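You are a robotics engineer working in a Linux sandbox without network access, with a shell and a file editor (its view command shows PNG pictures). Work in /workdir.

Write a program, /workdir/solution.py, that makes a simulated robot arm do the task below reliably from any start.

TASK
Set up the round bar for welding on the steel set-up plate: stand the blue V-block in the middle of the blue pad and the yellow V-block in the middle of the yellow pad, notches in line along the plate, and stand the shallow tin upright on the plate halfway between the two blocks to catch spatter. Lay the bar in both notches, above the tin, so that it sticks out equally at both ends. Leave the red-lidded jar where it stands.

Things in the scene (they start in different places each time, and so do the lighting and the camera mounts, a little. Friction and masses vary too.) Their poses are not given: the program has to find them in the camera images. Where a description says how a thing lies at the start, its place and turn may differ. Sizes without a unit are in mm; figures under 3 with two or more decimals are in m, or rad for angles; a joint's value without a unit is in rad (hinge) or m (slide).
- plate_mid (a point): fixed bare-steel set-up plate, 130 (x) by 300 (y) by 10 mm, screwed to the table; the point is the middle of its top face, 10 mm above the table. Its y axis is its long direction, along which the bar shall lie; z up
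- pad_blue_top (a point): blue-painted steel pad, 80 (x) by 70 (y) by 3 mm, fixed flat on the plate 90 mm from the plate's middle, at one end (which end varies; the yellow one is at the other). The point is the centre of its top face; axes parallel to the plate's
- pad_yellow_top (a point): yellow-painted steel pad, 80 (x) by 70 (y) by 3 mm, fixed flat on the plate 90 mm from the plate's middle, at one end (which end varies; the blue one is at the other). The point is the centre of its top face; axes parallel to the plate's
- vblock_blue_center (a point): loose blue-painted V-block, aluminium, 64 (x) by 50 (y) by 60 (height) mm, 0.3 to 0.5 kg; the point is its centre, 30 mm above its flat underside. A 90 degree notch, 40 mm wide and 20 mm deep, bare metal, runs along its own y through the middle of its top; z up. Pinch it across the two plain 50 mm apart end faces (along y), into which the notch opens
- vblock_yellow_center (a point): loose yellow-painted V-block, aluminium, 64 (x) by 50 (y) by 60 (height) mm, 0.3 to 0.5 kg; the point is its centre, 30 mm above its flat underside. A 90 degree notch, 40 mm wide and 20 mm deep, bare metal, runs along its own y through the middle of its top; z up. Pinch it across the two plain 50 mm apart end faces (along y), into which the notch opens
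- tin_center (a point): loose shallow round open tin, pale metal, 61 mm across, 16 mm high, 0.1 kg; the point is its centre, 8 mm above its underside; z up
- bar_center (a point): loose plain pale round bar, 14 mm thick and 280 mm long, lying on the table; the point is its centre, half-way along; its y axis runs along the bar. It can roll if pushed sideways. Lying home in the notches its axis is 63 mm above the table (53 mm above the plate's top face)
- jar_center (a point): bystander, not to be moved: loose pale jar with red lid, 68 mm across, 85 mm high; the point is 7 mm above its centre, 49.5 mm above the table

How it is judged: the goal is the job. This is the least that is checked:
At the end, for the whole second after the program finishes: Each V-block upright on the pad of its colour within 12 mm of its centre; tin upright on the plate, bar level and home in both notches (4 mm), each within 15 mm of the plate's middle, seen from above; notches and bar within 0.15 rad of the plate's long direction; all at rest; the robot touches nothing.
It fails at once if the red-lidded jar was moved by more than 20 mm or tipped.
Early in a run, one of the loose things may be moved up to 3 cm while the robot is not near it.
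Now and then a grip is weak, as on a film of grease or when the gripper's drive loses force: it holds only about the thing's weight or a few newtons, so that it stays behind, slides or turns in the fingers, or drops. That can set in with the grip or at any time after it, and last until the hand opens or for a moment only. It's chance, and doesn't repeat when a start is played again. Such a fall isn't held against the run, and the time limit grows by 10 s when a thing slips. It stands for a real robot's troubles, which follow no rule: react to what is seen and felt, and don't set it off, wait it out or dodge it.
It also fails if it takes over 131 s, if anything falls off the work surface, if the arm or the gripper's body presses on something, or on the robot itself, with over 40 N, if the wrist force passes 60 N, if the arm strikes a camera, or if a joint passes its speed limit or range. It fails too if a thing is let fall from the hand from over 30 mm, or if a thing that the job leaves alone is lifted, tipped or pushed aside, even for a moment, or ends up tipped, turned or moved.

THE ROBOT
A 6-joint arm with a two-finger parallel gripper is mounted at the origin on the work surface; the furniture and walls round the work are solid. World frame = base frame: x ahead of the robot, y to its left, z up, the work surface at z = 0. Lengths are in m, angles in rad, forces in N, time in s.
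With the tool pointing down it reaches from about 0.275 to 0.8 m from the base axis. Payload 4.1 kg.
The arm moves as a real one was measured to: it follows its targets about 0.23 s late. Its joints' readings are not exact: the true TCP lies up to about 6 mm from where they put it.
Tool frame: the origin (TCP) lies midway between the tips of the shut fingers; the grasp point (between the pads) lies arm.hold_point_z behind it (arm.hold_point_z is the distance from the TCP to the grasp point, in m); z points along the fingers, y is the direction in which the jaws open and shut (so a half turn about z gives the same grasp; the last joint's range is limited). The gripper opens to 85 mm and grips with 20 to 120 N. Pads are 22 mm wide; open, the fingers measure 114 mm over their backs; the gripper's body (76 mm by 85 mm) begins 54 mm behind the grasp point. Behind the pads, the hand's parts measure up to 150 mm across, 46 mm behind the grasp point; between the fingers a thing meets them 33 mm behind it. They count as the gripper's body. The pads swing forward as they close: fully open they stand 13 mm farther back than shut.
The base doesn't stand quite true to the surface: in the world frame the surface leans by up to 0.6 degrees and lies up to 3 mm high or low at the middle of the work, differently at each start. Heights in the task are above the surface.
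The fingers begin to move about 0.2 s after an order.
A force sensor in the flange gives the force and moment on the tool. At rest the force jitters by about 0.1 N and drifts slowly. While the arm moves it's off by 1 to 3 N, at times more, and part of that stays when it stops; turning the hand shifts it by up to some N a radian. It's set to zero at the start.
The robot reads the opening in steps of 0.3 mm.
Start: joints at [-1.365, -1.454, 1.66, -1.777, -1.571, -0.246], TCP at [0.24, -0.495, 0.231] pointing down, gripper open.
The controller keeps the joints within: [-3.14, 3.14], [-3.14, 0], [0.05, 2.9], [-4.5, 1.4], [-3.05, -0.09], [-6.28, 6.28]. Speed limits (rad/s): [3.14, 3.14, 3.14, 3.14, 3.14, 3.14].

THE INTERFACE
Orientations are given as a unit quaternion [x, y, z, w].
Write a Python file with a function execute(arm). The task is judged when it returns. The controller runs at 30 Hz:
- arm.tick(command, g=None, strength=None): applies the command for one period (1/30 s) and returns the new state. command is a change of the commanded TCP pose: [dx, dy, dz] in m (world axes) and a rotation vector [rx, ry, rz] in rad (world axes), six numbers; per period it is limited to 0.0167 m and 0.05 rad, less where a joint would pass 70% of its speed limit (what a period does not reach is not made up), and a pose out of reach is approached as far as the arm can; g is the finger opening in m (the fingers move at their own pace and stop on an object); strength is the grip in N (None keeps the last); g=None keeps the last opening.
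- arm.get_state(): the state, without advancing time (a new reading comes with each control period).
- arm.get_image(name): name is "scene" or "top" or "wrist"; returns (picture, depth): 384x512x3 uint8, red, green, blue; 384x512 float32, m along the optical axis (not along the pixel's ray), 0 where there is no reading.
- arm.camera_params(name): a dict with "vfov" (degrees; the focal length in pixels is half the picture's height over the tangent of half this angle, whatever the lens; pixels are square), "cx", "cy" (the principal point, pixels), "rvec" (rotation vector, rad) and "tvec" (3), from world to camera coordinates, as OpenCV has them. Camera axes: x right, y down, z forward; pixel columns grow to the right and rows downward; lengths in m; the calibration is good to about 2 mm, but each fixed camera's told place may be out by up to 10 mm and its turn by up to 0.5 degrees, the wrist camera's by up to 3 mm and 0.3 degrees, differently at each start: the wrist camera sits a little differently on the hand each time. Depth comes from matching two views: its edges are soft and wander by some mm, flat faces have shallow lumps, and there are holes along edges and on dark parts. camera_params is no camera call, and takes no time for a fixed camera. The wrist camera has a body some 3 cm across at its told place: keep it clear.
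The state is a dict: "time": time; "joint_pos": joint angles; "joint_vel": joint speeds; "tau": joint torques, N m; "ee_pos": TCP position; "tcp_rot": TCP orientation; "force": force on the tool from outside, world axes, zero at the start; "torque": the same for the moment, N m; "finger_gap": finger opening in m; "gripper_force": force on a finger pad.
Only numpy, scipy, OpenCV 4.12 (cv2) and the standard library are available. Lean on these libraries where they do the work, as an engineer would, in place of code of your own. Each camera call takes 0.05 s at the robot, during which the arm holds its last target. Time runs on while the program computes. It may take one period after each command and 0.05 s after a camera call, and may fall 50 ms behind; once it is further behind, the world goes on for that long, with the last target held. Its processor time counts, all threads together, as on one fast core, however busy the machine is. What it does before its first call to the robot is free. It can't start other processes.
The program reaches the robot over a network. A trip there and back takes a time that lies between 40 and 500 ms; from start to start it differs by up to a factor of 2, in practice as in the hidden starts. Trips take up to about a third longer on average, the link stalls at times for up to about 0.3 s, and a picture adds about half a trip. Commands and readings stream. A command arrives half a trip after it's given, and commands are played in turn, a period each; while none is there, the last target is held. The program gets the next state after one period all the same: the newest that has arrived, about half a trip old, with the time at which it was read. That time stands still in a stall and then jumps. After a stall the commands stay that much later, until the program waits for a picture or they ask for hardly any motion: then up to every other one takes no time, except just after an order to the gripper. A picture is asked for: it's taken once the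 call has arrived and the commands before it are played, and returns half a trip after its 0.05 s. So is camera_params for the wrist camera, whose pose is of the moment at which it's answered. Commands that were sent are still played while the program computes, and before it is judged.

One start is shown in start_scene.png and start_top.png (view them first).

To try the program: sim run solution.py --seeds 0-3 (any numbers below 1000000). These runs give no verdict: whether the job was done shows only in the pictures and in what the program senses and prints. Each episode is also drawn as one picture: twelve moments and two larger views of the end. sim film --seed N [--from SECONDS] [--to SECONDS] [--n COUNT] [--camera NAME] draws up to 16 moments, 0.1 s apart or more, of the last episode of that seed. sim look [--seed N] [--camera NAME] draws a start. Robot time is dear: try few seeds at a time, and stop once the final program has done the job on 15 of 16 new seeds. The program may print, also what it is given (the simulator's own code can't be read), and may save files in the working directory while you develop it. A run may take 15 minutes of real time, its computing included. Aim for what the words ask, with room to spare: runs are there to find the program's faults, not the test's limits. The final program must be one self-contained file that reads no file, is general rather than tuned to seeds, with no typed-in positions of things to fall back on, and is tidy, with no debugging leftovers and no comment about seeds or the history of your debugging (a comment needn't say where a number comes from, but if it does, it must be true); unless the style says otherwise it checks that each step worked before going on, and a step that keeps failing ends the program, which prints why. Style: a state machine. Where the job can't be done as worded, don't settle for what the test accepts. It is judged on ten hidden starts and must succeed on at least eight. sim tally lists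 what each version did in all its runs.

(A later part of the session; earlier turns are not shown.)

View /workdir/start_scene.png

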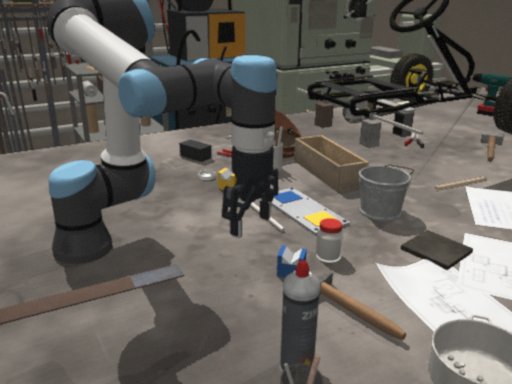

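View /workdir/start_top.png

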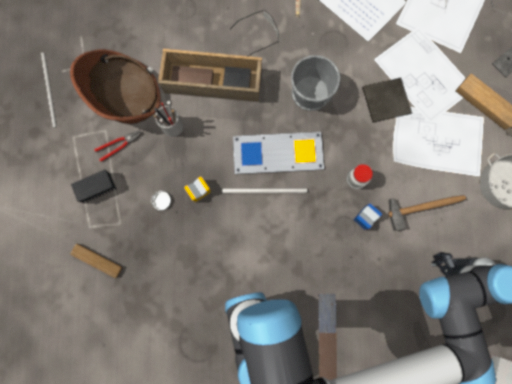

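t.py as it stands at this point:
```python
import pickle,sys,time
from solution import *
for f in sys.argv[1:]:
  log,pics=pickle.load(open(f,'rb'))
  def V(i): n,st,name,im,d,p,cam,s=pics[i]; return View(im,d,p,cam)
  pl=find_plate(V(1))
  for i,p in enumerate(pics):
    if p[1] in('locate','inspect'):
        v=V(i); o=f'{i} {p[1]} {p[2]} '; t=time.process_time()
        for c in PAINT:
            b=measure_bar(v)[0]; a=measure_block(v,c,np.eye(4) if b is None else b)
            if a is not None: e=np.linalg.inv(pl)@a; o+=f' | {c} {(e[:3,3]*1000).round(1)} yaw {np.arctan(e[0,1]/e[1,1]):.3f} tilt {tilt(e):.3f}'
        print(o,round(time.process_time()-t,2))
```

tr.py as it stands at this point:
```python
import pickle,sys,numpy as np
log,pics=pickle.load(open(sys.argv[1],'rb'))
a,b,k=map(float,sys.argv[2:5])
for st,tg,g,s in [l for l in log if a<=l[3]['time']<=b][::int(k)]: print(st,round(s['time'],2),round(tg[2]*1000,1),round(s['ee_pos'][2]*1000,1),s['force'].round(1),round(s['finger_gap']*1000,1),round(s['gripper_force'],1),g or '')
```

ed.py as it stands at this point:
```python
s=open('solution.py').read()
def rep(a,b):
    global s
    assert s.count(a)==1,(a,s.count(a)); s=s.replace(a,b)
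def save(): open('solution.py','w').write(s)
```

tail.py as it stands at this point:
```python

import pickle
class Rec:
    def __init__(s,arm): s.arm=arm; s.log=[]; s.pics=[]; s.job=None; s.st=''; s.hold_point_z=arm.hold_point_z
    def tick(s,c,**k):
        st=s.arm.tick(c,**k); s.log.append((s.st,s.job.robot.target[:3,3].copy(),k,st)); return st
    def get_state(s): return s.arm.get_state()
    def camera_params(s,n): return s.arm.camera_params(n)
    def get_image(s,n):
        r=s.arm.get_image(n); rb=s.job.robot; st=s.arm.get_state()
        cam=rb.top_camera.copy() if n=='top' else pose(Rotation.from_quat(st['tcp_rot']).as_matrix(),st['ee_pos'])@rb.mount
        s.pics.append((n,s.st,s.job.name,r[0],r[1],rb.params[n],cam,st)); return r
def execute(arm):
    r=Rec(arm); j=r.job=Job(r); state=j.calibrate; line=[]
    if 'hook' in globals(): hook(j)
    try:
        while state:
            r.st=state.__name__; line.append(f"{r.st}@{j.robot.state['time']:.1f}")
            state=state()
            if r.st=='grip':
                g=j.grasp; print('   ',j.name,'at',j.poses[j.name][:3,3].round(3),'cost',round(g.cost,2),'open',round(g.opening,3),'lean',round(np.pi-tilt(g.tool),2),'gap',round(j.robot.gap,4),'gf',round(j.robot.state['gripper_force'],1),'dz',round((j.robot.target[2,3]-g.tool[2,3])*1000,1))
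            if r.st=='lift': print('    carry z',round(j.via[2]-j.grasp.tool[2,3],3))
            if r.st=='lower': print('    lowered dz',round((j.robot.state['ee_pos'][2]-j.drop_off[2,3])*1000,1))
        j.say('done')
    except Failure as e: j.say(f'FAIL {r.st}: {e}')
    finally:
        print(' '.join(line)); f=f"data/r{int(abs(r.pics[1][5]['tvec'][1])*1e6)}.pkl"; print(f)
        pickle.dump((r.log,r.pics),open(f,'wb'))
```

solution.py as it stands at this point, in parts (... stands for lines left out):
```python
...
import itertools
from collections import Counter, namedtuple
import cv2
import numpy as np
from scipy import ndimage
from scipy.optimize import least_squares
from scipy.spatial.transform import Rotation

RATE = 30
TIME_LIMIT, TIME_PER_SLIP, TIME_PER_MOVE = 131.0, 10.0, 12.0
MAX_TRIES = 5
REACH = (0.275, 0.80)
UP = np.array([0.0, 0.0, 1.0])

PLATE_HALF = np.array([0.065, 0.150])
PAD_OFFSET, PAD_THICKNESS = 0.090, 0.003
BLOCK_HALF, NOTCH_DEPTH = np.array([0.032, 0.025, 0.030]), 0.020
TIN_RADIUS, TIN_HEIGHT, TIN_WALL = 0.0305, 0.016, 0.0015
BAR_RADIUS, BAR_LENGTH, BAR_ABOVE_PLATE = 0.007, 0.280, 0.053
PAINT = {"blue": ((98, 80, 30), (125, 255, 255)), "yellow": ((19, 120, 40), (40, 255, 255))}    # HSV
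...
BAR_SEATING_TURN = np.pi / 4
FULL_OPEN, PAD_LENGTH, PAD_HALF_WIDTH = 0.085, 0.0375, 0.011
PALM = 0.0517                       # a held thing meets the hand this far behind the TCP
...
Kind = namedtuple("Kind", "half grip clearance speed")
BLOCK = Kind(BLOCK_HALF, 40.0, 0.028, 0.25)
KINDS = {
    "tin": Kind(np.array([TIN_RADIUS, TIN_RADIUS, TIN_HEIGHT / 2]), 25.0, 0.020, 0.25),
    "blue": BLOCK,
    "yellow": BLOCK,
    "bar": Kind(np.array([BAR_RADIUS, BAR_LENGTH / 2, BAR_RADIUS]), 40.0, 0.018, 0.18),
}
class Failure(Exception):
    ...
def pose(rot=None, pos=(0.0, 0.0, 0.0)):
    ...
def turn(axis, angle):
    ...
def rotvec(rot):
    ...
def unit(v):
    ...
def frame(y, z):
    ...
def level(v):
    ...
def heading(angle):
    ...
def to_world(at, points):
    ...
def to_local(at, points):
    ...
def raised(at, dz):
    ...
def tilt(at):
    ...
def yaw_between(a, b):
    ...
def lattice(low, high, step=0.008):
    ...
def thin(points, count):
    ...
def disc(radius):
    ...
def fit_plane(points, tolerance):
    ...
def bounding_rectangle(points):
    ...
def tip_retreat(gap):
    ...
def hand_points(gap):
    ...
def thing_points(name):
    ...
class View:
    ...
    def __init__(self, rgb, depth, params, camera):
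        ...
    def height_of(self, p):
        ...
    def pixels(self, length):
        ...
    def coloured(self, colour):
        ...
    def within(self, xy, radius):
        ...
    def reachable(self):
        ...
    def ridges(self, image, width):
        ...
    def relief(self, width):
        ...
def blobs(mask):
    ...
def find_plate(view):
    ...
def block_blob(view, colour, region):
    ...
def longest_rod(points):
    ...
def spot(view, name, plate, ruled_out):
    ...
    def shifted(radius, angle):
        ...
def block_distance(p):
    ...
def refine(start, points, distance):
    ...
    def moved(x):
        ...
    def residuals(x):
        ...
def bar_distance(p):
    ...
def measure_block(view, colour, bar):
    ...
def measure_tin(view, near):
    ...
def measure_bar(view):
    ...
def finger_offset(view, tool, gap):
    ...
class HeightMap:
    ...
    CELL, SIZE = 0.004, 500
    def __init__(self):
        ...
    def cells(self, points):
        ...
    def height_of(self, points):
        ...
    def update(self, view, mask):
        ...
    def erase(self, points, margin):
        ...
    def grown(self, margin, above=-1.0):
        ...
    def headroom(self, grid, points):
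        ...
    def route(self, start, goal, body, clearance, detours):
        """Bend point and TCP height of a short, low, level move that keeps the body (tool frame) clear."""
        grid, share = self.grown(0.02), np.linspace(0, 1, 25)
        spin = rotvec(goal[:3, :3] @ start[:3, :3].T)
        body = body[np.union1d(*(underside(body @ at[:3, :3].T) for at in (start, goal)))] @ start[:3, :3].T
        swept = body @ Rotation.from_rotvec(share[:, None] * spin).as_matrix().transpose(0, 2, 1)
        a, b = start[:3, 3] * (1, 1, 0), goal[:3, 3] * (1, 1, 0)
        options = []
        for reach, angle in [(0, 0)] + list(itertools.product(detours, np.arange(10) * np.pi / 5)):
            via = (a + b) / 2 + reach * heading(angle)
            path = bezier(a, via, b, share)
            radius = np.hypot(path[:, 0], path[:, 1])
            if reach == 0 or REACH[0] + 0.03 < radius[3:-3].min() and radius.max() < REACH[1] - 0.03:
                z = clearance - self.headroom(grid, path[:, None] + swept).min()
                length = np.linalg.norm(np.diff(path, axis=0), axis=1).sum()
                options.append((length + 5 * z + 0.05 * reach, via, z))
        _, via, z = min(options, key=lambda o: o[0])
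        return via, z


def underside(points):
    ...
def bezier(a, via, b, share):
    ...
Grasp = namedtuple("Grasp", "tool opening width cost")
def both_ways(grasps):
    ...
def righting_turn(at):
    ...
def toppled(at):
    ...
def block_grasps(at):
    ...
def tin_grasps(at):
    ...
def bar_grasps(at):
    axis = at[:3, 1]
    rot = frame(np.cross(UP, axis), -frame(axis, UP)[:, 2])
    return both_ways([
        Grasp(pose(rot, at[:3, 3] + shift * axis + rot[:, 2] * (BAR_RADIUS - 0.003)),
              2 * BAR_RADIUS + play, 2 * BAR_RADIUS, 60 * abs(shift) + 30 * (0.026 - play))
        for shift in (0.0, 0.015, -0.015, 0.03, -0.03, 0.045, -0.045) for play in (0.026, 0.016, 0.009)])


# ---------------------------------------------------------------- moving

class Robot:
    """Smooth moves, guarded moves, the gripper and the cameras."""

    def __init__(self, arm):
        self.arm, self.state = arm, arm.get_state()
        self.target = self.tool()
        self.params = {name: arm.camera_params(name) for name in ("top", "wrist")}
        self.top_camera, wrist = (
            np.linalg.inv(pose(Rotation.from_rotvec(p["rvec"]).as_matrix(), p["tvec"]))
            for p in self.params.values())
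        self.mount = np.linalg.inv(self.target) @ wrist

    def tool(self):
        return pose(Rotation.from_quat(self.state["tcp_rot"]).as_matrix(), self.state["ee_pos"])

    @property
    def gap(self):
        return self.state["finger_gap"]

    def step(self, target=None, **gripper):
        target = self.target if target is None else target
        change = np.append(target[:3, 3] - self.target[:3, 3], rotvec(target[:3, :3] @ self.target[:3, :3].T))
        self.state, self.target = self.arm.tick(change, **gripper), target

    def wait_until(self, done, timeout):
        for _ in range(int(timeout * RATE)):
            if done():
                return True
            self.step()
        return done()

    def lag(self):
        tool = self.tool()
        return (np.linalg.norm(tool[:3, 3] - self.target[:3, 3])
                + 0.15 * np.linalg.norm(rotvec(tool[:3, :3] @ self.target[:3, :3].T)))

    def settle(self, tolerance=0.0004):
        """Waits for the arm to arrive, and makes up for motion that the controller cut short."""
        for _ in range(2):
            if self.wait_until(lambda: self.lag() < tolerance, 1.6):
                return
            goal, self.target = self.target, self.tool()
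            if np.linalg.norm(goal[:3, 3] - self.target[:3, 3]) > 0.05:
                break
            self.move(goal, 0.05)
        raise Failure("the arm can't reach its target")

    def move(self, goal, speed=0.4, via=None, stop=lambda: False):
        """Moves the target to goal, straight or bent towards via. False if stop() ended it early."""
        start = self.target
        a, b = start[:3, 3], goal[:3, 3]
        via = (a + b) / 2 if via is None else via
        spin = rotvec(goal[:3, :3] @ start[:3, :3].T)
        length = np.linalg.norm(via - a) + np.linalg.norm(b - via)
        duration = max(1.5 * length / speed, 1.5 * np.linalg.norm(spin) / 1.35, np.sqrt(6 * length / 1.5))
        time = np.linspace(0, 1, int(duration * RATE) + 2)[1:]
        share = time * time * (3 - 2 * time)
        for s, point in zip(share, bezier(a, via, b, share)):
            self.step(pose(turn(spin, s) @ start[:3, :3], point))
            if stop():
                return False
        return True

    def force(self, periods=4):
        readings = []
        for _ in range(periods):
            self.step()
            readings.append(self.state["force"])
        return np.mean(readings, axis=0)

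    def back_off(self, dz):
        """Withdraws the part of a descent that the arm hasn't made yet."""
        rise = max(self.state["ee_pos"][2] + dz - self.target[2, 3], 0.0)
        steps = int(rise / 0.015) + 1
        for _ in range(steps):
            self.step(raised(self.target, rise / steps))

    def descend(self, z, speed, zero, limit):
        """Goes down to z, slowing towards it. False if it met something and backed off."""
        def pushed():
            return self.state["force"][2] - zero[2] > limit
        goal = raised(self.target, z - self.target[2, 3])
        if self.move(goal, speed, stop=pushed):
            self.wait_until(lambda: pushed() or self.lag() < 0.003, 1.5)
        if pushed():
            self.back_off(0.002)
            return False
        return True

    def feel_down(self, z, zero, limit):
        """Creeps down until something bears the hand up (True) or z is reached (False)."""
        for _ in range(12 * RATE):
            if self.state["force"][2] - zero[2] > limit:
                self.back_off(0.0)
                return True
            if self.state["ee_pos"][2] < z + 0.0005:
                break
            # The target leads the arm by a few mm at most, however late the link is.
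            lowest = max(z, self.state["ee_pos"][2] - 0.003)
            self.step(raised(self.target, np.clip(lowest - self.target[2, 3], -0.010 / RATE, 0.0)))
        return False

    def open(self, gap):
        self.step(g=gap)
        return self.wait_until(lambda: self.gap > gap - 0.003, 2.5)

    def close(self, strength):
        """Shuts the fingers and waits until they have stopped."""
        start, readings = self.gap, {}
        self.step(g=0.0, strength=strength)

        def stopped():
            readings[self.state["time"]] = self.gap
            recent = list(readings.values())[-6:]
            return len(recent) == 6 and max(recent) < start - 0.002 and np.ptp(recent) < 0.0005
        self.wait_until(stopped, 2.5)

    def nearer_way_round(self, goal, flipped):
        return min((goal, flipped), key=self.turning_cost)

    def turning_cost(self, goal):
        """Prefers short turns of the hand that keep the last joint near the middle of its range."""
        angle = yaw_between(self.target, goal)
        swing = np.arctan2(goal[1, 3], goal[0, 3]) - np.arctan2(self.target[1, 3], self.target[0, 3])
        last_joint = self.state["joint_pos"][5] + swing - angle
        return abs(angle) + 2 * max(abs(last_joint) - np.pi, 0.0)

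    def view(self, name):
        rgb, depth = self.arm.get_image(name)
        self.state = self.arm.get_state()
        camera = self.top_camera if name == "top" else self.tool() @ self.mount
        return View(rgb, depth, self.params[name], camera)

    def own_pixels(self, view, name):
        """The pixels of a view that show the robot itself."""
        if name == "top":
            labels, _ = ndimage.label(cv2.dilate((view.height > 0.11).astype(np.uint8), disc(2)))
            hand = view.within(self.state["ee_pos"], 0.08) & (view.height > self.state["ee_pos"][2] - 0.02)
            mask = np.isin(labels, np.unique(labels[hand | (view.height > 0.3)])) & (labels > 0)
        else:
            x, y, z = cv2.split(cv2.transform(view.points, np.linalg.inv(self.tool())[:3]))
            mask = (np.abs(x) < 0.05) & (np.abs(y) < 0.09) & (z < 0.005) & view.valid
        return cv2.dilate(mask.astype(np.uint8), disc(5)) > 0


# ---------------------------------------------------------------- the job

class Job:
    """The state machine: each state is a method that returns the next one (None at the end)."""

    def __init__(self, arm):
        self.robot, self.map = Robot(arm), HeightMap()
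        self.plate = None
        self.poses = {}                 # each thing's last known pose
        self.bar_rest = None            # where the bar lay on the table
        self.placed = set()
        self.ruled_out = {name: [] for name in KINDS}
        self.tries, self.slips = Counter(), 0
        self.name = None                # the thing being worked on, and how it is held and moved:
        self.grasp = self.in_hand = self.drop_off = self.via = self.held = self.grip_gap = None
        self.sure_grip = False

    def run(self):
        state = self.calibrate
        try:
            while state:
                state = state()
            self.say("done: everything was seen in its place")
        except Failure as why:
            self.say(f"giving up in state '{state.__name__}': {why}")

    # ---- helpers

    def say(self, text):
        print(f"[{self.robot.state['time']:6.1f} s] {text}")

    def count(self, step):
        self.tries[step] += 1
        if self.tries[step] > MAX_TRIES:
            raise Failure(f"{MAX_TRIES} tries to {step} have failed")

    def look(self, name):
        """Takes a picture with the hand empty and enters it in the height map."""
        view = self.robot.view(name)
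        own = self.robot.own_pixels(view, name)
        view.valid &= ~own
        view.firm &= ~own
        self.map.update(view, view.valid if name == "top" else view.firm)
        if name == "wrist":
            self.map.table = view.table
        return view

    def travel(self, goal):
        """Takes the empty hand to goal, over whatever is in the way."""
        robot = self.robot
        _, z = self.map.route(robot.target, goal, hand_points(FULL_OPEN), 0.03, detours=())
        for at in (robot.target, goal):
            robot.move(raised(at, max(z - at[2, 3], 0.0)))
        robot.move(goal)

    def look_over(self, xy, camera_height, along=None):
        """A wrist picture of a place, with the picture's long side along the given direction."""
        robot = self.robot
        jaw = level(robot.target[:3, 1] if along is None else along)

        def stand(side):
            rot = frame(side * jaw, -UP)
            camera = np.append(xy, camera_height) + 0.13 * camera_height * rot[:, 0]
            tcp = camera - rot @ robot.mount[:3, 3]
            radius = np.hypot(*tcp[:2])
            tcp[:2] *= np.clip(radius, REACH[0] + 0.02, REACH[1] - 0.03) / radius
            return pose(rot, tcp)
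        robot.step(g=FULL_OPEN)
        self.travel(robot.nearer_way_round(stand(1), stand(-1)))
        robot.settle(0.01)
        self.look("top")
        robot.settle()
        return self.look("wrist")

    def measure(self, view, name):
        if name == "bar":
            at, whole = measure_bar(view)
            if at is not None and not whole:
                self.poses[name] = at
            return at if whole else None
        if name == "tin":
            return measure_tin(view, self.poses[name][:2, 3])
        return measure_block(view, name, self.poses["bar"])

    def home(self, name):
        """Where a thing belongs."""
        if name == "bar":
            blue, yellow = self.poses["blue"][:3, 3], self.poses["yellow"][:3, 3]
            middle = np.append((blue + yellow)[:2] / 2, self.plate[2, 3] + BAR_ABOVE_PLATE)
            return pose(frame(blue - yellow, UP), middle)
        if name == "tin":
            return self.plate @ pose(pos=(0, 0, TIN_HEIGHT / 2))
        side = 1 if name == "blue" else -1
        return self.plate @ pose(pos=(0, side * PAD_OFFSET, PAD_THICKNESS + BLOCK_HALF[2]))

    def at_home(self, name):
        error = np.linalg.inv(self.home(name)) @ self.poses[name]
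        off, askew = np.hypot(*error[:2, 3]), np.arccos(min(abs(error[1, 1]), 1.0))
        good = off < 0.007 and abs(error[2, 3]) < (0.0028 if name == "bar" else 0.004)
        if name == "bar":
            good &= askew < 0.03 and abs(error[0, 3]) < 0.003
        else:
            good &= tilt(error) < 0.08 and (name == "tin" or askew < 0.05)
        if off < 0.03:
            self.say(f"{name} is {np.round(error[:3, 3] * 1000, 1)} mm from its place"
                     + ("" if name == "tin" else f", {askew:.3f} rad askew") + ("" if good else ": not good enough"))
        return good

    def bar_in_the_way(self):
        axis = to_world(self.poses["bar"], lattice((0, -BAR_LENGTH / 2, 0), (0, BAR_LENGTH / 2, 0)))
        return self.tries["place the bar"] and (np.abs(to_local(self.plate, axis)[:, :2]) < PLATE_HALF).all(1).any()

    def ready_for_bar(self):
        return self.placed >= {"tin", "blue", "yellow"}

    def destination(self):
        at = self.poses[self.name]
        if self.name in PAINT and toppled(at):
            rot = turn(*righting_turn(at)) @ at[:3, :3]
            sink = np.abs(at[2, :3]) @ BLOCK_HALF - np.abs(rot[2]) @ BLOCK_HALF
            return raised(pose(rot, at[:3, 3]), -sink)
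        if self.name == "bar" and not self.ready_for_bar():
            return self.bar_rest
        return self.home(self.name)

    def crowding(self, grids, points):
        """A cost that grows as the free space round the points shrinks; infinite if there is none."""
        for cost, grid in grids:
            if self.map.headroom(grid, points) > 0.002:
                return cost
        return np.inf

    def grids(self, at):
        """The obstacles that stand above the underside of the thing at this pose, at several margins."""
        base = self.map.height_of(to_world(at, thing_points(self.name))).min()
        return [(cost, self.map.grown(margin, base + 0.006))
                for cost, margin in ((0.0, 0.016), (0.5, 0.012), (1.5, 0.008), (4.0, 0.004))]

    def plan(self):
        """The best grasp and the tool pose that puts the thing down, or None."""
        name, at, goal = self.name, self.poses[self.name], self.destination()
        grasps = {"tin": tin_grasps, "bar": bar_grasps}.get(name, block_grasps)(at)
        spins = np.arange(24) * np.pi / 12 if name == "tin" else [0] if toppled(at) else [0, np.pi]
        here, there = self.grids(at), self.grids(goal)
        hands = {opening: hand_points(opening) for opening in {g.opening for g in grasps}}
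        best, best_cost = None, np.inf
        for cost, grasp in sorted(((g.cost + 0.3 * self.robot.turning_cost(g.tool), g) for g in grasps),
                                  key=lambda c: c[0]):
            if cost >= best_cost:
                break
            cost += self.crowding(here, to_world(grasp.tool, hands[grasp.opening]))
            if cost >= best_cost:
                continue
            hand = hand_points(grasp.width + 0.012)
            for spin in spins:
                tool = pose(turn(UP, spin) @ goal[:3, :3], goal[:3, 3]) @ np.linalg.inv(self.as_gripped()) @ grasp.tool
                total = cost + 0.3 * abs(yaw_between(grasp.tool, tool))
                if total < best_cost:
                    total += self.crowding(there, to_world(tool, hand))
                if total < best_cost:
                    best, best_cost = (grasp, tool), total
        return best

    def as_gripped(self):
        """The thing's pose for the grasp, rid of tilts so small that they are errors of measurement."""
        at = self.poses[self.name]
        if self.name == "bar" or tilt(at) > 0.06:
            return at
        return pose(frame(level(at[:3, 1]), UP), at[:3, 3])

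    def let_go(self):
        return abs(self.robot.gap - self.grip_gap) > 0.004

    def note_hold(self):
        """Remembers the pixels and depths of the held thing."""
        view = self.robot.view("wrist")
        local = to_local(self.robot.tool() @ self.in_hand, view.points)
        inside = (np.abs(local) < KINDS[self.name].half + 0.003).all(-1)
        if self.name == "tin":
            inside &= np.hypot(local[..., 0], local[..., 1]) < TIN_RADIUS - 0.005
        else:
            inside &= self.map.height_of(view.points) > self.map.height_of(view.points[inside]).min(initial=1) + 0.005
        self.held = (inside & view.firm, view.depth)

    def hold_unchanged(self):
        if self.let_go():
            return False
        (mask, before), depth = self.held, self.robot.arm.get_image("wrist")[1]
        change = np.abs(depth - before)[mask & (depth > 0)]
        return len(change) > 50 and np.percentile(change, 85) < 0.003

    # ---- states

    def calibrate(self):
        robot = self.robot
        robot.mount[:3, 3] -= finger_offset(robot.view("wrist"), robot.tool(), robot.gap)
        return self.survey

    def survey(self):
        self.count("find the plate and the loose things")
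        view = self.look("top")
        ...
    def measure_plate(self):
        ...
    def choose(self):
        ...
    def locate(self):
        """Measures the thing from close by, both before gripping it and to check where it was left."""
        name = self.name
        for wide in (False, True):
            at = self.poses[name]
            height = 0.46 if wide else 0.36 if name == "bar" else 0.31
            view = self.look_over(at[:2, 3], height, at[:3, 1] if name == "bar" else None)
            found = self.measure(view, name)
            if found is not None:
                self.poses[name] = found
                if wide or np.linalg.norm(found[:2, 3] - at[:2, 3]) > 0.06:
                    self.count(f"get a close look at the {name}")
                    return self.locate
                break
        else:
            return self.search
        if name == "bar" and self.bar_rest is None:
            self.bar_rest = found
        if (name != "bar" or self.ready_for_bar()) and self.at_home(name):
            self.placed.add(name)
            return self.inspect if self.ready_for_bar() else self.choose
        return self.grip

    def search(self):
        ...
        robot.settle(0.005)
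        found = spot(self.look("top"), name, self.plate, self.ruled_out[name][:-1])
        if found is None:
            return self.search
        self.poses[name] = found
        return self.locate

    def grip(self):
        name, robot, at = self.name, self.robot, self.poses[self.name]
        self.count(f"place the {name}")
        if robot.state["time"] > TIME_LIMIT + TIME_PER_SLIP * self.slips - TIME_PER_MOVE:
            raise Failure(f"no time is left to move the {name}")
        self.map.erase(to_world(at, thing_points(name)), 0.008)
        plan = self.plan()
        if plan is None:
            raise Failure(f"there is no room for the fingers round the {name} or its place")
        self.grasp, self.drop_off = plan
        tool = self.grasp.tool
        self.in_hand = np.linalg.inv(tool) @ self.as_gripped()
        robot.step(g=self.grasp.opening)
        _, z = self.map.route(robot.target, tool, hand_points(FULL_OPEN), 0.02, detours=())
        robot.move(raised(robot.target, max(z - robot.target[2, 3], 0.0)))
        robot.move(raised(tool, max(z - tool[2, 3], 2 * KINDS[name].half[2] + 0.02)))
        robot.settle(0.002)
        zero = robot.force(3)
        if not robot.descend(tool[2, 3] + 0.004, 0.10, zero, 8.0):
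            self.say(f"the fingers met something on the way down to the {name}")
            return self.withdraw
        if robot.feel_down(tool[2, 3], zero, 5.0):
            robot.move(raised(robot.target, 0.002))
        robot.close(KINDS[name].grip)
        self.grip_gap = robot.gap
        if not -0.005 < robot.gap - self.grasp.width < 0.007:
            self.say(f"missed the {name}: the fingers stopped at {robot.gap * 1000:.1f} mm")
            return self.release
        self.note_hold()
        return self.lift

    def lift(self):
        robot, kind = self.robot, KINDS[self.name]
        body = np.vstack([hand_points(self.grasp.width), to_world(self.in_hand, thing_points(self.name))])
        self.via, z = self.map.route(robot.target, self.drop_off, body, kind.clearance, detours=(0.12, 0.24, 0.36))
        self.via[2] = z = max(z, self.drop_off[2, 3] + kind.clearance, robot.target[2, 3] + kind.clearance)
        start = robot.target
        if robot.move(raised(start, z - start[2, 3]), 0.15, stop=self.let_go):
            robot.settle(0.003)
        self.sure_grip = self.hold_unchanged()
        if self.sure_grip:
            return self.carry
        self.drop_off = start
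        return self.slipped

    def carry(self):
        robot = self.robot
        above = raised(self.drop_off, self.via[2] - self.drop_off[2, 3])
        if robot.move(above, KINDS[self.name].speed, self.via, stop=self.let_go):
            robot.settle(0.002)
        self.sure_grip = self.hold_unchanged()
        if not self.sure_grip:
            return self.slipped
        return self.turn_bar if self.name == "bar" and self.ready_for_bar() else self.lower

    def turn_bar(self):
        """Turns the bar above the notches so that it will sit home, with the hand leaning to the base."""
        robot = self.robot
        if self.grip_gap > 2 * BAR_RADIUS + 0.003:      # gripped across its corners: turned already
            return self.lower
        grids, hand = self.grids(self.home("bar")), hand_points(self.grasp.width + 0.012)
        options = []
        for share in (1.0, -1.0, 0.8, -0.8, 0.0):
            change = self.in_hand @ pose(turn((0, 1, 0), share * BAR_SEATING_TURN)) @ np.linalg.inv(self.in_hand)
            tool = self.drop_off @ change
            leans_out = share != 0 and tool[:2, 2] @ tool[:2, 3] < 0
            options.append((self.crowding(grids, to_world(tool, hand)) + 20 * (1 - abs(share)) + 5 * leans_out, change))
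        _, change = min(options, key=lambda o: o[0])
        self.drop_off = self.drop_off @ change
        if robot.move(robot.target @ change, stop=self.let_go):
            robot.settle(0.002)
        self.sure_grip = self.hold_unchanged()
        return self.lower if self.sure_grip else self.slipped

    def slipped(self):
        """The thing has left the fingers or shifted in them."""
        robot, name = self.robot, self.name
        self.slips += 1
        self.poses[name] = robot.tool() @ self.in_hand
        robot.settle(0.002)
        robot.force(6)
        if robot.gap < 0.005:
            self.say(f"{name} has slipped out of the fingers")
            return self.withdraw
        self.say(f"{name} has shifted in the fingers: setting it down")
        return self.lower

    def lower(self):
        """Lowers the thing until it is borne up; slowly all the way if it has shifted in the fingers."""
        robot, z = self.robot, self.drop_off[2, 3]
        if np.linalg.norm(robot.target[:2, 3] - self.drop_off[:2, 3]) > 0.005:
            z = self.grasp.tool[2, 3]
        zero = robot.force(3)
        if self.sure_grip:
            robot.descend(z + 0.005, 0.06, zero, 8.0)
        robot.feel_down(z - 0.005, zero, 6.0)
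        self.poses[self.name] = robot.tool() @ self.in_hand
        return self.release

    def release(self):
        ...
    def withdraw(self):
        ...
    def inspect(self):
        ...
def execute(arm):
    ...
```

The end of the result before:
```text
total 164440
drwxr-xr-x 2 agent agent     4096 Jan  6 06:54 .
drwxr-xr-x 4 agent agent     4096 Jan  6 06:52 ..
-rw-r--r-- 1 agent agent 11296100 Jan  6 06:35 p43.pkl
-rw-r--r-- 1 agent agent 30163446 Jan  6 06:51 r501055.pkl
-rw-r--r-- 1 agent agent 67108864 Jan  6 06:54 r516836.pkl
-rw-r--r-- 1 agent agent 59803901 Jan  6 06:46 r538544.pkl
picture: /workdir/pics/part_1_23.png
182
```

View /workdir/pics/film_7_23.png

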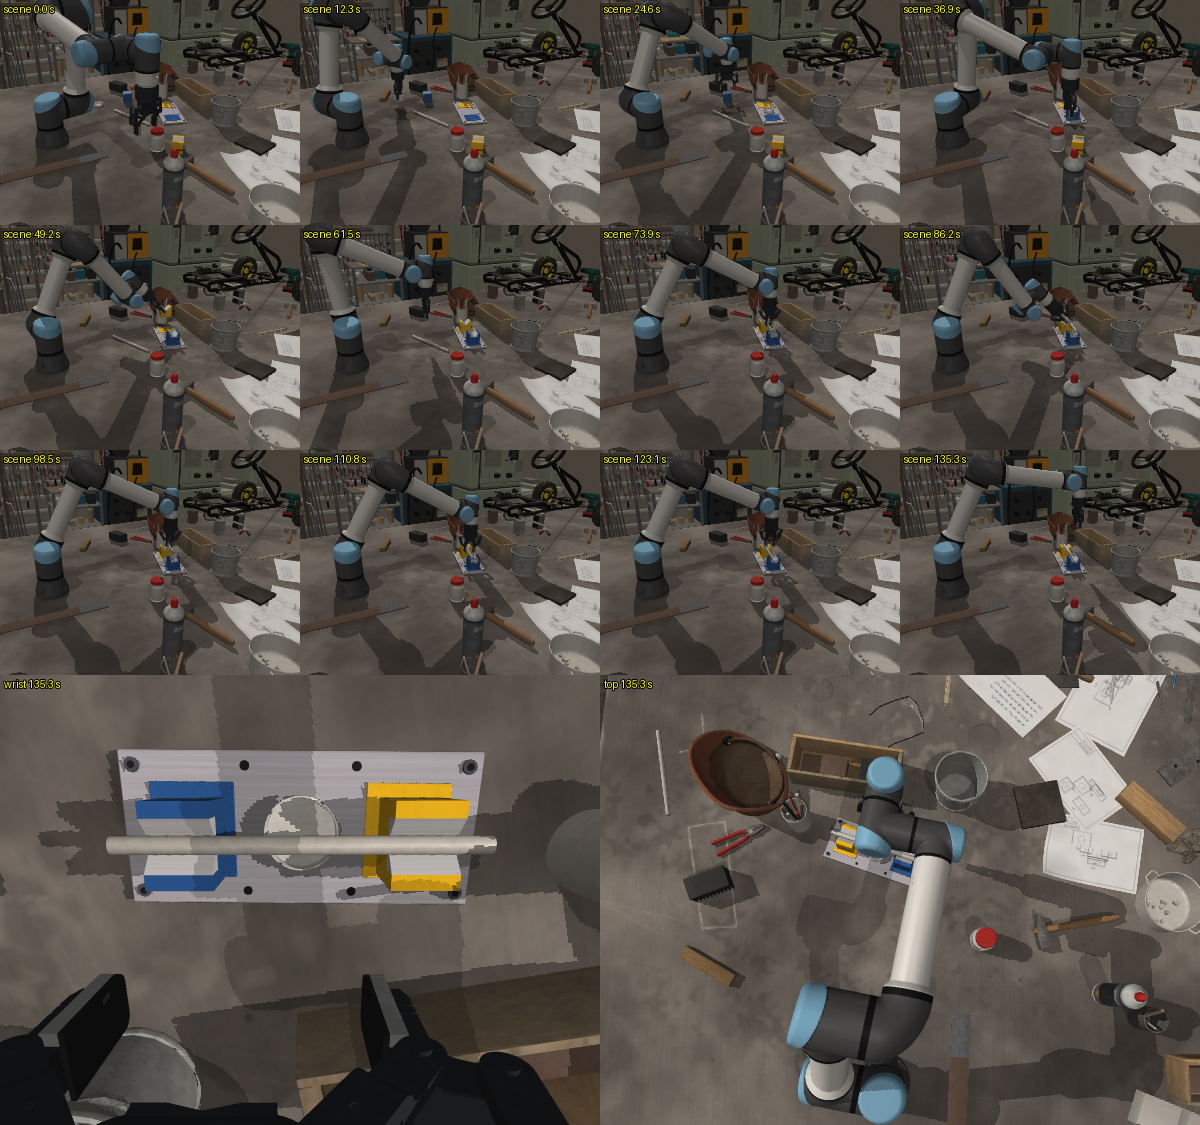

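```bash
cd /workdir; cat > t.py <<'E'
import pickle
from solution import *
u=pickle._Unpickler(open('data/r516836.pkl','rb'))
try: u.load()
except Exception as e: print(repr(e))
pics=[v for v in u.memo.values() if isinstance(v,tuple) and len(v)==8 and v[0] in('top','wrist')]
log=[v for v in u.memo.values() if isinstance(v,list) and len(v)>1000][0]
pics=pics[:-1]
pickle.dump((log,pics),open('data/s23.pkl','wb'))
for i,p in enumerate(pics):
    if p[2]=='bar' and p[1] in('grip','lift','carry','turn_bar'):
        v=View(*p[3:7]); s=p[7]; tool=pose(Rotation.from_quat(s['tcp_rot']).as_matrix(),s['ee_pos']); L=to_local(tool,v.points[v.firm])
        L=L[(abs(L[:,1])<.003)&(abs(L[:,2]+.01)<.015)&(L[:,0]>.02)]
        print(i,p[1],round(s['time'],1),np.polyfit(L[:,0],L[:,2],1).round(4),s['finger_gap'],s['torque'].round(2))
E
python3 t.py; python3 tr.py data/s23.pkl 63.5 74.6 6
```

```text
EOFError()
29 grip 65.2 [ 0.0058 -0.0105] 0.012690000000000002 [ 0.1  -0.03  0.01]
30 lift 66.7 [ 0.0055 -0.0104] 0.012690000000000002 [ 0.02  0.02 -0.02]
31 carry 69.6 [ 0.0082 -0.0071] 0.012408 [ 0.05 -0.02 -0.18]
34 grip 83.3 [ 0.0044 -0.0107] 0.012408 [-0.01 -0.06  0.16]
35 lift 84.2 [ 0.0034 -0.0107] 0.012408 [ 0.   -0.1   0.11]
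36 carry 84.4 [ 0.0031 -0.0106] 0.012408 [ 0.   -0.08  0.11]
37 turn_bar 86.0 [ 0.0033 -0.0107] 0.012408 [0.47 1.79 0.06]
40 grip 96.8 [ 0.0049 -0.0106] 0.016638 [-0.02  0.02  0.13]
41 lift 97.8 [ 0.0034 -0.0105] 0.016638 [-0.02 -0.09  0.13]
44 grip 111.7 [ 0.006  -0.0106] 0.016638 [0.07 0.36 0.15]
45 lift 112.6 [ 0.0047 -0.0105] 0.016638 [-0.02 -0.11  0.14]
grip 63.51 13.6 16.5 [-0.2 -0.5  0.1] 40.0 0.0 
grip 63.71 12.3 14.1 [-0.4 -0.7  0.3] 40.0 0.0 
grip 63.91 10.4 12.8 [-0.5 -0.8  0.2] 40.0 0.0 
grip 64.11 9.6 11.1 [ 0.2 -0.5  0.5] 40.0 0.0 
grip 64.3 9.6 10.0 [ 0.3 -0.1  0.3] 40.0 0.0 
grip 64.51 9.6 9.7 [ 0.  -0.1  0.6] 40.0 0.0 
grip 64.69 9.6 9.6 [-0.1 -0.1  0.6] 27.9 0.0 
grip 64.91 9.6 9.8 [0.5 0.1 3. ] 12.7 42.0 
lift 65.27 12.4 9.8 [0.7 0.3 3.2] 12.7 42.0 
lift 65.47 31.2 11.5 [ 0.7  0.  -4.1] 12.7 41.3 
lift 65.67 59.5 24.0 [ 0.3 -1.1 -4. ] 12.7 41.3 
lift 65.88 87.9 47.4 [ 0.3 -0.7 -3.7] 12.7 41.3 
lift 66.08 106.6 75.9 [ 0.2 -0.3 -4. ] 12.7 41.3 
lift 66.28 109.4 97.8 [-0.6  0.2 -2.9] 12.7 41.3 
lift 66.47 109.4 106.5 [-0.6 -0.  -3.4] 12.7 41.3 
carry 66.86 109.4 109.1 [-0.1 -0.4 -4. ] 12.7 41.3 
carry 67.07 109.4 109.2 [-0.5 -0.5 -3.8] 12.7 41.3 
carry 67.27 109.4 109.3 [-1.3 -0.6 -3.7] 12.7 41.3 
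carry 67.45 109.4 109.4 [-0.8 -1.2 -2.9] 12.7 41.3 
carry 67.56 109.4 109.5 [-0.9 -0.6 -3.5] 12.7 41.3 
carry 67.84 109.4 109.4 [-0.6 -2.  -4.1] 12.7 41.3 
carry 68.07 109.4 109.5 [-0.5 -2.5 -3. ] 12.7 41.3 
carry 68.27 109.4 109.6 [-1.3 -2.6 -3.1] 12.7 41.3 
carry 68.47 109.4 109.5 [-0.8 -3.1 -3.4] 12.7 41.3 
carry 68.67 109.4 109.4 [-0.3 -4.3 -3.6] 12.7 41.3 
carry 68.87 109.4 109.2 [-0.5 -4.2 -3. ] 12.4 40.9 
carry 69.06 109.4 109.1 [-0.  -4.8 -3.6] 12.4 40.9 
carry 69.22 109.4 109.0 [-0.7 -5.2 -3.7] 12.4 40.9 
slipped 69.66 109.4 109.1 [-1.3 -5.1 -3.5] 12.4 40.9 
lower 69.88 109.4 109.1 [-1.  -4.7 -3.3] 12.4 40.9 
lower 70.08 107.8 109.0 [-1.  -4.5 -3.7] 12.4 40.9 
lower 70.28 105.8 108.0 [-0.7 -4.8 -3.2] 12.4 40.9 
lower 70.48 103.9 106.2 [-1.2 -5.3 -2.9] 12.4 40.9 
lower 70.67 101.9 104.4 [-0.8 -5.2 -3.1] 12.4 40.9 
lower 70.88 100.1 102.3 [-0.6 -5.1 -3. ] 12.4 40.9 
lower 71.08 98.3 100.5 [-1.1 -5.2 -3.1] 12.4 40.9 
lower 71.28 96.3 98.6 [-0.5 -5.3 -2.8] 12.4 40.9 
lower 71.36 94.9 97.9 [-0.5 -5.  -3.1] 12.4 40.9 
lower 71.67 94.6 95.4 [-0.6 -5.1 -3.2] 12.4 40.9 
lower 71.88 92.6 94.8 [-0.5 -5.4 -3. ] 12.4 40.9 
lower 72.07 91.2 93.8 [-0.6 -5.2 -3.1] 12.4 40.9 
lower 72.28 89.6 92.1 [-1.  -4.6 -3.1] 12.4 40.9 
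lower 72.48 88.2 90.6 [-0.5 -4.7 -3. ] 12.4 40.9 
lower 72.68 86.6 89.1 [-0.7 -5.  -3. ] 12.4 40.9 
lower 72.86 85.1 87.8 [-0.8 -5.1 -2.7] 12.4 40.9 
lower 73.07 83.6 86.2 [-0.7 -4.8 -3.3] 12.4 40.9 
lower 73.28 82.1 84.4 [-0.5 -5.3 -3.3] 12.4 40.9 
lower 73.48 80.4 82.8 [-0.4 -5.  -3.3] 12.4 40.9 
lower 73.67 78.8 81.3 [-0.7 -4.9 -3.3] 12.4 40.9 
lower 73.87 77.1 79.7 [-0.6 -4.9 -3.1] 12.4 40.9 
lower 74.08 75.6 78.0 [-0.3 -4.5 -3.1] 12.4 40.9 
lower 74.28 73.9 76.4 [-0.7 -5.  -3.1] 12.4 41.0 
lower 74.47 72.6 75.2 [-0.2 -4.9 -0.1] 12.4 41.3
```

```bash
cd /workdir; python3 - <<'E'
from ed import *
rep("TIME_LIMIT, TIME_PER_SLIP, TIME_PER_MOVE = 131.0, 10.0, 12.0","TIME_LIMIT, TIME_PER_DROP = 131.0, 10.0")
rep("self.tries, self.slips = Counter(), 0","self.tries, self.drops = Counter(), 0")
rep("        self.sure_grip = False\n","        self.shift = 0.0                # how far it has moved in the fingers\n")
rep('''    def look(self, name):''','''    def need_time(self, seconds, step):
        if self.robot.state["time"] + seconds > TIME_LIMIT + TIME_PER_DROP * self.drops:
            raise Failure(f"no time is left to {step}")

    def look(self, name):''')
rep('''        robot = self.robot
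        jaw = level(''','''        self.need_time(5, "take another look")
        robot = self.robot
        jaw = level(''')
rep('''        _, z = self.map.route(robot.target, goal, hand_points(FULL_OPEN), 0.03, detours=())
        for at in (robot.target, goal):
            robot.move(raised(at, max(z - at[2, 3], 0.0)))
        robot.move(goal)
''','''        via = self.map.route(robot.target, goal, hand_points(FULL_OPEN), 0.02, detours=())
        start, end = (raised(at, max(via[2] - at[2, 3], 0.0)) for at in (robot.target, goal))
        robot.move(start)
        robot.move(end, via=np.append(via[:2], (start[2, 3] + end[2, 3]) / 2))
        robot.move(goal)
''')
rep('''"""Bend point and TCP height of a short, low, level move that keeps the body (tool frame) clear."""''','''"""The bend point of a short, low, level move of the TCP that keeps the body (tool frame) clear."""''')
rep('''        options = []
        for reach, angle in''','''        middle = (a + b) / 2
        if np.linalg.norm(b - a) > 0.3:                 # swing round the base, not past it
            middle += unit(middle) * 2 * max(0.36 - np.linalg.norm(middle), 0.0)
        options = []
        for reach, angle in''')
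rep("via = (a + b) / 2 + reach * heading(angle)","via = middle + reach * heading(angle)")
rep('''0.05 * reach, via, z))
        _, via, z = min(options, key=lambda o: o[0])
        return via, z''','''0.05 * reach, via + z * UP))
        return min(options, key=lambda o: o[0])[1]''')
rep('''        for _ in range(12 * RATE):
            if self.state["force"]''','''        for _ in range(25 * RATE):
            if self.state["force"]''')
rep('''                break
            # The target''','''                return False
            # The target''')
rep('''-0.010 / RATE, 0.0)))
        return False''','''-0.010 / RATE, 0.0)))
        raise Failure("the arm doesn't go down")''')
rep("good &= askew < 0.03 and abs(error[0, 3]) < 0.003","good &= askew < 0.03 and abs(error[2, 1]) < 0.02")
import ed
a=ed.s.index("    def note_hold(self):"); b=ed.s.index("    # ---- states")
ed.s=ed.s[:a]+'''    def note_hold(self):
        """Remembers the pixels and depths of the gripped thing."""
        view = self.robot.view("wrist")
        local = to_local(self.robot.tool() @ self.in_hand, view.points)
        if self.name == "tin":
            on_it = (np.hypot(local[..., 0], local[..., 1]) < TIN_RADIUS - 0.005) & (np.abs(local[..., 2]) < 0.012)
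        elif self.name == "bar":
            on_it = (bar_distance(local) < 0.003) & (np.abs(local[..., 0]) < 0.005) & (local[..., 2] > 0.001)
        else:
            on_it = (block_distance(local) < 0.003) & (view.points[..., 2] > self.poses[self.name][2, 3] - 0.015)
        self.held = (on_it & view.firm, view.depth)

    def hold_unchanged(self):
        """Whether the thing is still in the fingers as it was gripped, by feel and by sight."""
        self.shift = np.inf
        if not self.let_go():
            (mask, before), depth = self.held, self.robot.arm.get_image("wrist")[1]
            change = np.abs(depth - before)[mask & (depth > 0)]
            if len(change) > 50:
                self.shift = np.percentile(change, 85)
        return self.shift < 0.003

'''+ed.s[b:]
a=ed.s.index("    def grip(self):"); b=ed.s.index("        zero = robot.force(3)\n        if not robot.descend(tool")
ed.s=ed.s[:a]+'''    def approach(self):
        """Plans the grasp, brings the hand above it and checks that the thing is still there."""
        name, robot, at = self.name, self.robot, self.poses[self.name]
        self.count(f"place the {name}")
        self.need_time(18, f"move the {name}")
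        self.map.erase(to_world(at, thing_points(name)), 0.008)
        plan = self.plan()
        if plan is None:
            raise Failure(f"there is no room for the fingers round the {name} or its place")
        self.grasp, self.drop_off = plan
        self.in_hand = np.linalg.inv(self.grasp.tool) @ self.as_gripped()
        robot.step(g=self.grasp.opening)
        self.travel(raised(self.grasp.tool, 2 * KINDS[name].half[2] + 0.025))
        robot.settle(0.0015)
        if name != "bar":                               # the bar doesn't fit the picture from here
            found = self.measure(robot.view("wrist"), name)
            if found is not None and np.linalg.norm(found[:2, 3] - at[:2, 3]) > 0.007:
                self.say(f"{name} has been moved")
                self.poses[name] = found
                return self.locate
        return self.grip

    def grip(self):
        name, robot, tool = self.name, self.robot, self.grasp.tool
'''+ed.s[b:]
rep('''            return self.inspect if self.ready_for_bar() else self.choose
        return self.grip''','''            return self.inspect if self.ready_for_bar() else self.choose
        return self.approach''')
rep('''        self.via, z = self.map.route(robot.target, self.drop_off, body, kind.clearance, detours=(0.12, 0.24, 0.36))
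        self.via[2] = z = max(z, self.drop_off[2, 3] + kind.clearance, robot.target[2, 3] + kind.clearance)
        start = robot.target
        if robot.move(raised(start, z - start[2, 3]), 0.15, stop=self.let_go):
            robot.settle(0.003)
        self.sure_grip = self.hold_unchanged()
        if self.sure_grip:
''','''        start = robot.target
        self.via = self.map.route(start, self.drop_off, body, kind.clearance, detours=(0.12, 0.24, 0.36))
        self.via[2] = max(self.via[2], max(start[2, 3], self.drop_off[2, 3]) + kind.clearance)
        if robot.move(raised(start, self.via[2] - start[2, 3]), 0.15, stop=self.let_go):
            robot.settle(0.003)
        if self.hold_unchanged():
''')
rep('''        self.sure_grip = self.hold_unchanged()
        if not self.sure_grip:''','''        if not self.hold_unchanged():''')
rep('''        self.sure_grip = self.hold_unchanged()
        return self.lower if self.sure_grip else''','''        return self.lower if self.hold_unchanged() else''')
rep("self.grip_gap > 2 * BAR_RADIUS + 0.003: ","self.grip_gap > 2 * BAR_RADIUS + 0.001: ")
rep('''        self.slips += 1
''','')
rep('''            self.say(f"{name} has slipped out''','''            self.drops += 1
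            self.say(f"{name} has slipped out''')
rep('''slowly all the way if it has shifted in the fingers."""''','''it creeps from higher up the more it has shifted."""''')
rep('''        if self.sure_grip:
            robot.descend(z + 0.005, 0.06, zero, 8.0)
''','''        creep_from = z + np.clip(3 * self.shift, 0.006, 0.05)
        if creep_from < robot.target[2, 3]:
            robot.descend(creep_from, 0.06, zero, 8.0)
''')
save()
E
python3 - <<'E'
s=open('/workdir/tail.py').read()
s=s.replace("r[0],r[1],rb.params","cv2.imencode('.jpg',r[0],[1,97])[1],cv2.imencode('.png',(r[1]*2e4).clip(0,65535).astype('u2'))[1],rb.params").replace("s.pics.append((n,s.st,s.job.name,cv2.imencode('.jpg',r[0],[1,97])[1],cv2.imencode('.png',(r[1]*2e4).clip(0,65535).astype('u2'))[1],","s.pics.append((n,s.st,s.job.name,r[0],(r[1]*2e4).clip(0,65535).astype('u2'),")
s=s.replace("pickle.dump((r.log,r.pics),open(f,'wb'))","pickle.dump((r.log,r.pics[:60]),open(f,'wb'))")
s=s.replace("j.drop_off[2,3])*1000,1))","j.drop_off[2,3])*1000,1),'shift',round(j.shift*1000,1))")
open('/workdir/tail.py','w').write(s)
E
rm data/r516836.pkl; cat solution.py tail.py > dev.py; sim run dev.py --seeds 20; sim run dev.py --seeds 30;  sim run dev.py --seeds 31
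```

```text
seed 20: ran (7.32 s, 0.17 s of it while the program computed)
  peaks (forces smoothed over 0.04 s; joint_speed as a share of its limit): {'wrist_N': 1.7, 'joint_speed': 0.25}
  printed:
    [   5.9 s] FAIL approach: there is no room for the fingers round the tin or its place
    calibrate@0.0 survey@0.2 measure_plate@0.4 choose@3.8 locate@3.8 approach@5.9
    data/r520972.pkl
seed 20 drawn, picture: /workdir/pics/film_8_20.png
1 run
seed 30: ran (7.63 s, 0.37 s of it while the program computed)
  peaks (forces smoothed over 0.04 s; joint_speed as a share of its limit): {'wrist_N': 0.96, 'joint_speed': 0.26}
  printed:
    [   6.0 s] FAIL approach: there is no room for the fingers round the tin or its place
    calibrate@0.0 survey@0.2 measure_plate@0.4 choose@3.7 locate@3.7 approach@6.0
    data/r502377.pkl
seed 30 drawn, picture: /workdir/pics/film_9_30.png
1 run
seed 31: ran (7.09 s, 0.29 s of it while the program computed)
  peaks (forces smoothed over 0.04 s; joint_speed as a share of its limit): {'wrist_N': 1.13, 'joint_speed': 0.26}
  printed:
    [   5.5 s] FAIL approach: there is no room for the fingers round the tin or its place
    calibrate@0.0 survey@0.2 measure_plate@0.3 choose@3.5 locate@3.5 approach@5.5
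    data/r530450.pkl
seed 31 drawn, picture: /workdir/pics/film_10_31.png
1 run
```

```bash
cd /workdir; cat > replay.py <<'E'
import pickle,sys
from solution import *
def load(f):
    log,pics=pickle.load(open(f,'rb'))
    return log,[(p[:4]+(p[4].astype('f4')/2e4 if p[4].dtype=='u2' else p[4],)+p[5:]) for p in pics]
def job_at(pics,last):
    j=Job.__new__(Job); j.map=HeightMap(); rb=j.robot=Robot.__new__(Robot); j.placed=set(); j.tries=Counter()
    for p in pics[:last+1]:
        if p[1] not in('survey','measure_plate','locate','inspect','search'): continue
        rb.state=p[7]; rb.target=rb.tool(); rb.view=lambda n,p=p:View(*p[3:7]); v=j.look(p[0])
        if p[1]=='survey': j.plate=find_plate(v); j.poses={n:spot(v,n,j.plate,[]) for n in KINDS}
        if p[1]=='measure_plate' and p[0]=='wrist': j.plate=find_plate(v)
    return j,v
def show(g,f='m.png'):
    g=g[::-1,::-1][20:220,100:400]; cv2.imwrite(f,cv2.resize(cv2.applyColorMap(np.clip(g/.1*255,0,255).astype('u1'),cv2.COLORMAP_TURBO),None,fx=5,fy=5,interpolation=0))
E
cat > t.py <<'E'
from replay import *
log,pics=load('data/r530450.pkl'); j,v=job_at(pics,len(pics)-1); j.name='tin'; at=j.poses['tin']=j.measure(v,'tin'); print(at, j.map.table)
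j.map.erase(to_world(at,thing_points('tin')),.008); show(j.map.grid)
g=tin_grasps(at)[0]; print([j.map.headroom(G,to_world(g.tool,hand_points(g.opening))) for c,G in j.grids(at)])
h=j.home('tin'); print(j.map.height_of(h[:3,3]),[G.max() for c,G in j.grids(h)]); print(j.plan())
E
python3 t.py
```

View /workdir/m.png

```text
[[ 9.99784064e-01  0.00000000e+00 -2.07804060e-02  5.52657732e-01]
 [ 7.99840812e-05  9.99992593e-01  3.84818321e-03 -3.12677457e-01]
 [ 2.07802521e-02 -3.84901435e-03  9.99776658e-01  1.19881540e-02]
 [ 0.00000000e+00  0.00000000e+00  0.00000000e+00  1.00000000e+00]] [ 0.01688287  0.00075398 -0.0055804 ]
[np.float64(1.0095499439266968), np.float64(1.0095499439266968), np.float64(1.0095499439266968), np.float64(1.0095499439266968)]
0.018107452473154616 [np.float32(0.2360687), np.float32(0.2360687), np.float32(0.2360687), np.float32(0.2360687)]
(Grasp(tool=array([[ 9.65925826e-01, -2.58819045e-01,  0.00000000e+00,
         5.52657732e-01],
       [-2.58819045e-01, -9.65925826e-01, -0.00000000e+00,
        -3.12677457e-01],
       [ 0.00000000e+00,  0.00000000e+00, -1.00000000e+00,
         2.92929123e-04],
       [ 0.00000000e+00,  0.00000000e+00,  0.00000000e+00,
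         1.00000000e+00]]), opening=0.08499999999999999, width=0.061, cost=0.0), array([[-0.00763893, -0.99996298, -0.00396003,  0.58099775],
       [-0.99997026,  0.00764305, -0.00102872, -0.03317743],
       [ 0.00105895,  0.00395206, -0.99999163,  0.01061661],
       [ 0.        ,  0.        ,  0.        ,  1.        ]]))
```

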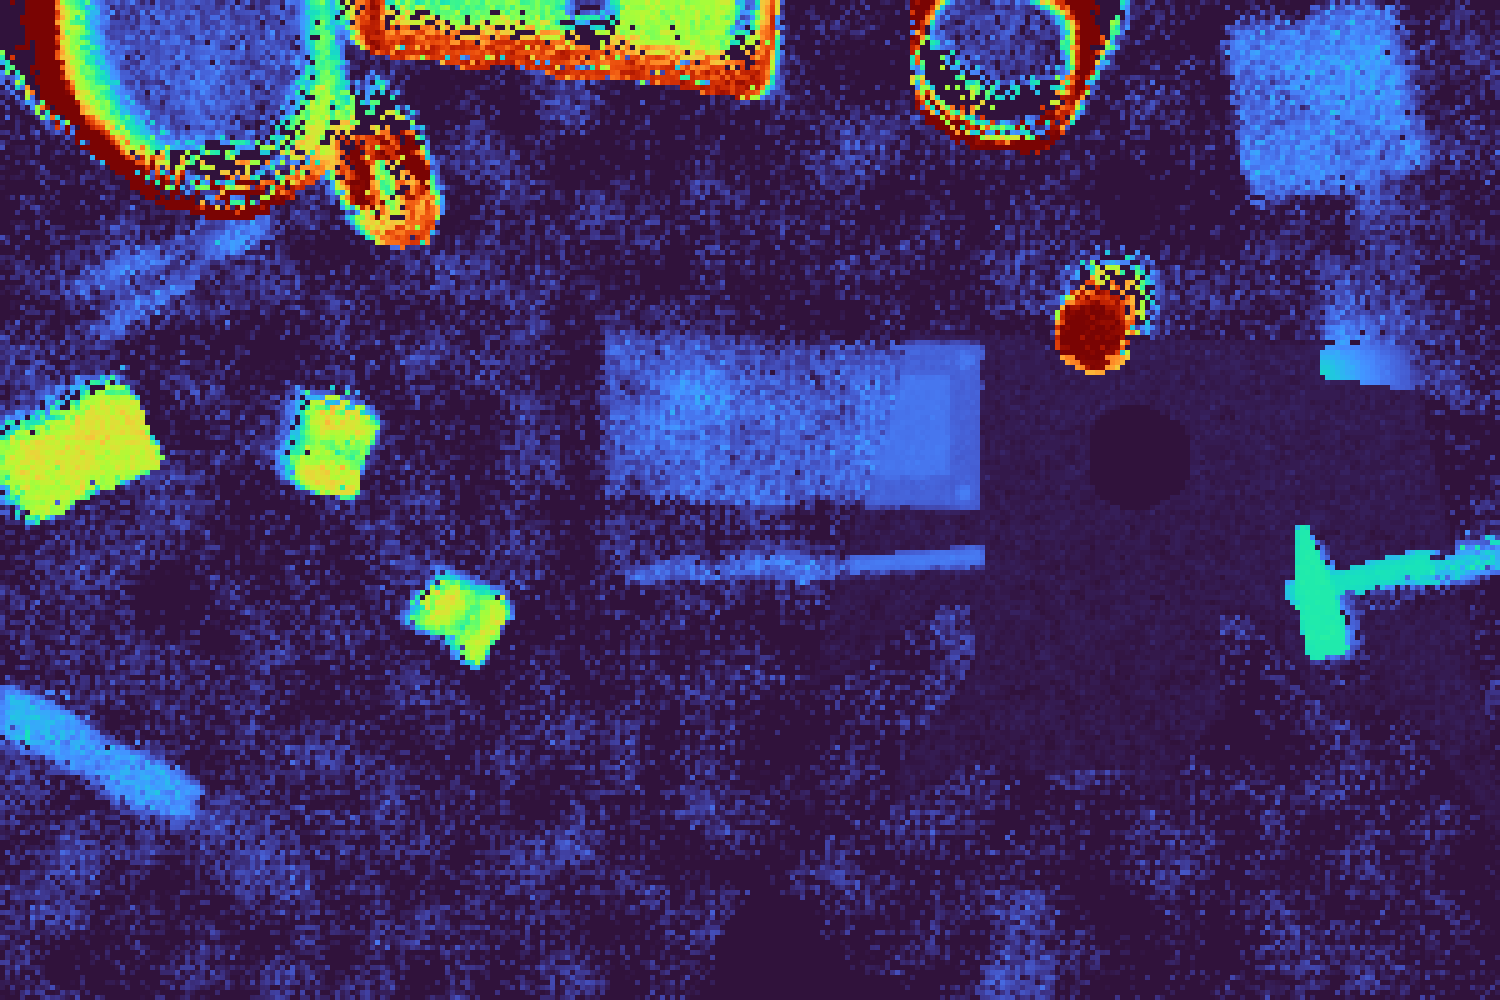

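```bash
cd /workdir; cat > t.py <<'E'
from replay import *
for f in ['r530450','r502377','r520972']:
    log,pics=load(f'data/{f}.pkl'); j,v=job_at(pics,len(pics)-1); j.name='tin'; at=j.poses['tin']=j.measure(v,'tin')
    print([(p[0],p[1]) for p in pics])
    j.map.erase(to_world(at,thing_points('tin')),.008)
    h=j.home('tin'); G=j.grids(h); hp=hand_points(.073)
    print(j.map.height_of(h[:3,3]),[j.crowding(G,to_world(pose(frame(heading(a),-UP),h[:3,3]-.0117*UP),hp)) for a in np.arange(12)*np.pi/12]); print(j.plan() is None)
E
python3 t.py; sed -n '/def plan/,/def as_gr/p' solution.py
```

```text
[('wrist', 'calibrate'), ('top', 'survey'), ('top', 'measure_plate'), ('wrist', 'measure_plate'), ('top', 'locate'), ('wrist', 'locate')]
0.018107452473154616 [inf, inf, inf, inf, inf, inf, inf, inf, inf, inf, inf, inf]
False
[('wrist', 'calibrate'), ('top', 'survey'), ('top', 'measure_plate'), ('wrist', 'measure_plate'), ('top', 'locate'), ('wrist', 'locate')]
0.015700810392268637 [inf, inf, inf, inf, inf, inf, inf, inf, inf, inf, inf, inf]
True
[('wrist', 'calibrate'), ('top', 'survey'), ('top', 'measure_plate'), ('wrist', 'measure_plate'), ('top', 'locate'), ('wrist', 'locate')]
0.020396644144757087 [inf, inf, inf, inf, inf, inf, inf, inf, inf, inf, inf, inf]
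True
    def plan(self):
        """The best grasp and the tool pose that puts the thing down, or None."""
        name, at, goal = self.name, self.poses[self.name], self.destination()
        grasps = {"tin": tin_grasps, "bar": bar_grasps}.get(name, block_grasps)(at)
        spins = np.arange(24) * np.pi / 12 if name == "tin" else [0] if toppled(at) else [0, np.pi]
        here, there = self.grids(at), self.grids(goal)
        hands = {opening: hand_points(opening) for opening in {g.opening for g in grasps}}
        best, best_cost = None, np.inf
        for cost, grasp in sorted(((g.cost + 0.3 * self.robot.turning_cost(g.tool), g) for g in grasps),
                                  key=lambda c: c[0]):
            if cost >= best_cost:
                break
            cost += self.crowding(here, to_world(grasp.tool, hands[grasp.opening]))
            if cost >= best_cost:
                continue
            hand = hand_points(grasp.width + 0.012)
            for spin in spins:
                tool = pose(turn(UP, spin) @ goal[:3, :3], goal[:3, 3]) @ np.linalg.inv(self.as_gripped()) @ grasp.tool
                total = cost + 0.3 * abs(yaw_between(grasp.tool, tool))
                if total < best_cost:
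                    total += self.crowding(there, to_world(tool, hand))
                if total < best_cost:
                    best, best_cost = (grasp, tool), total
        return best

    def as_gripped(self):
```

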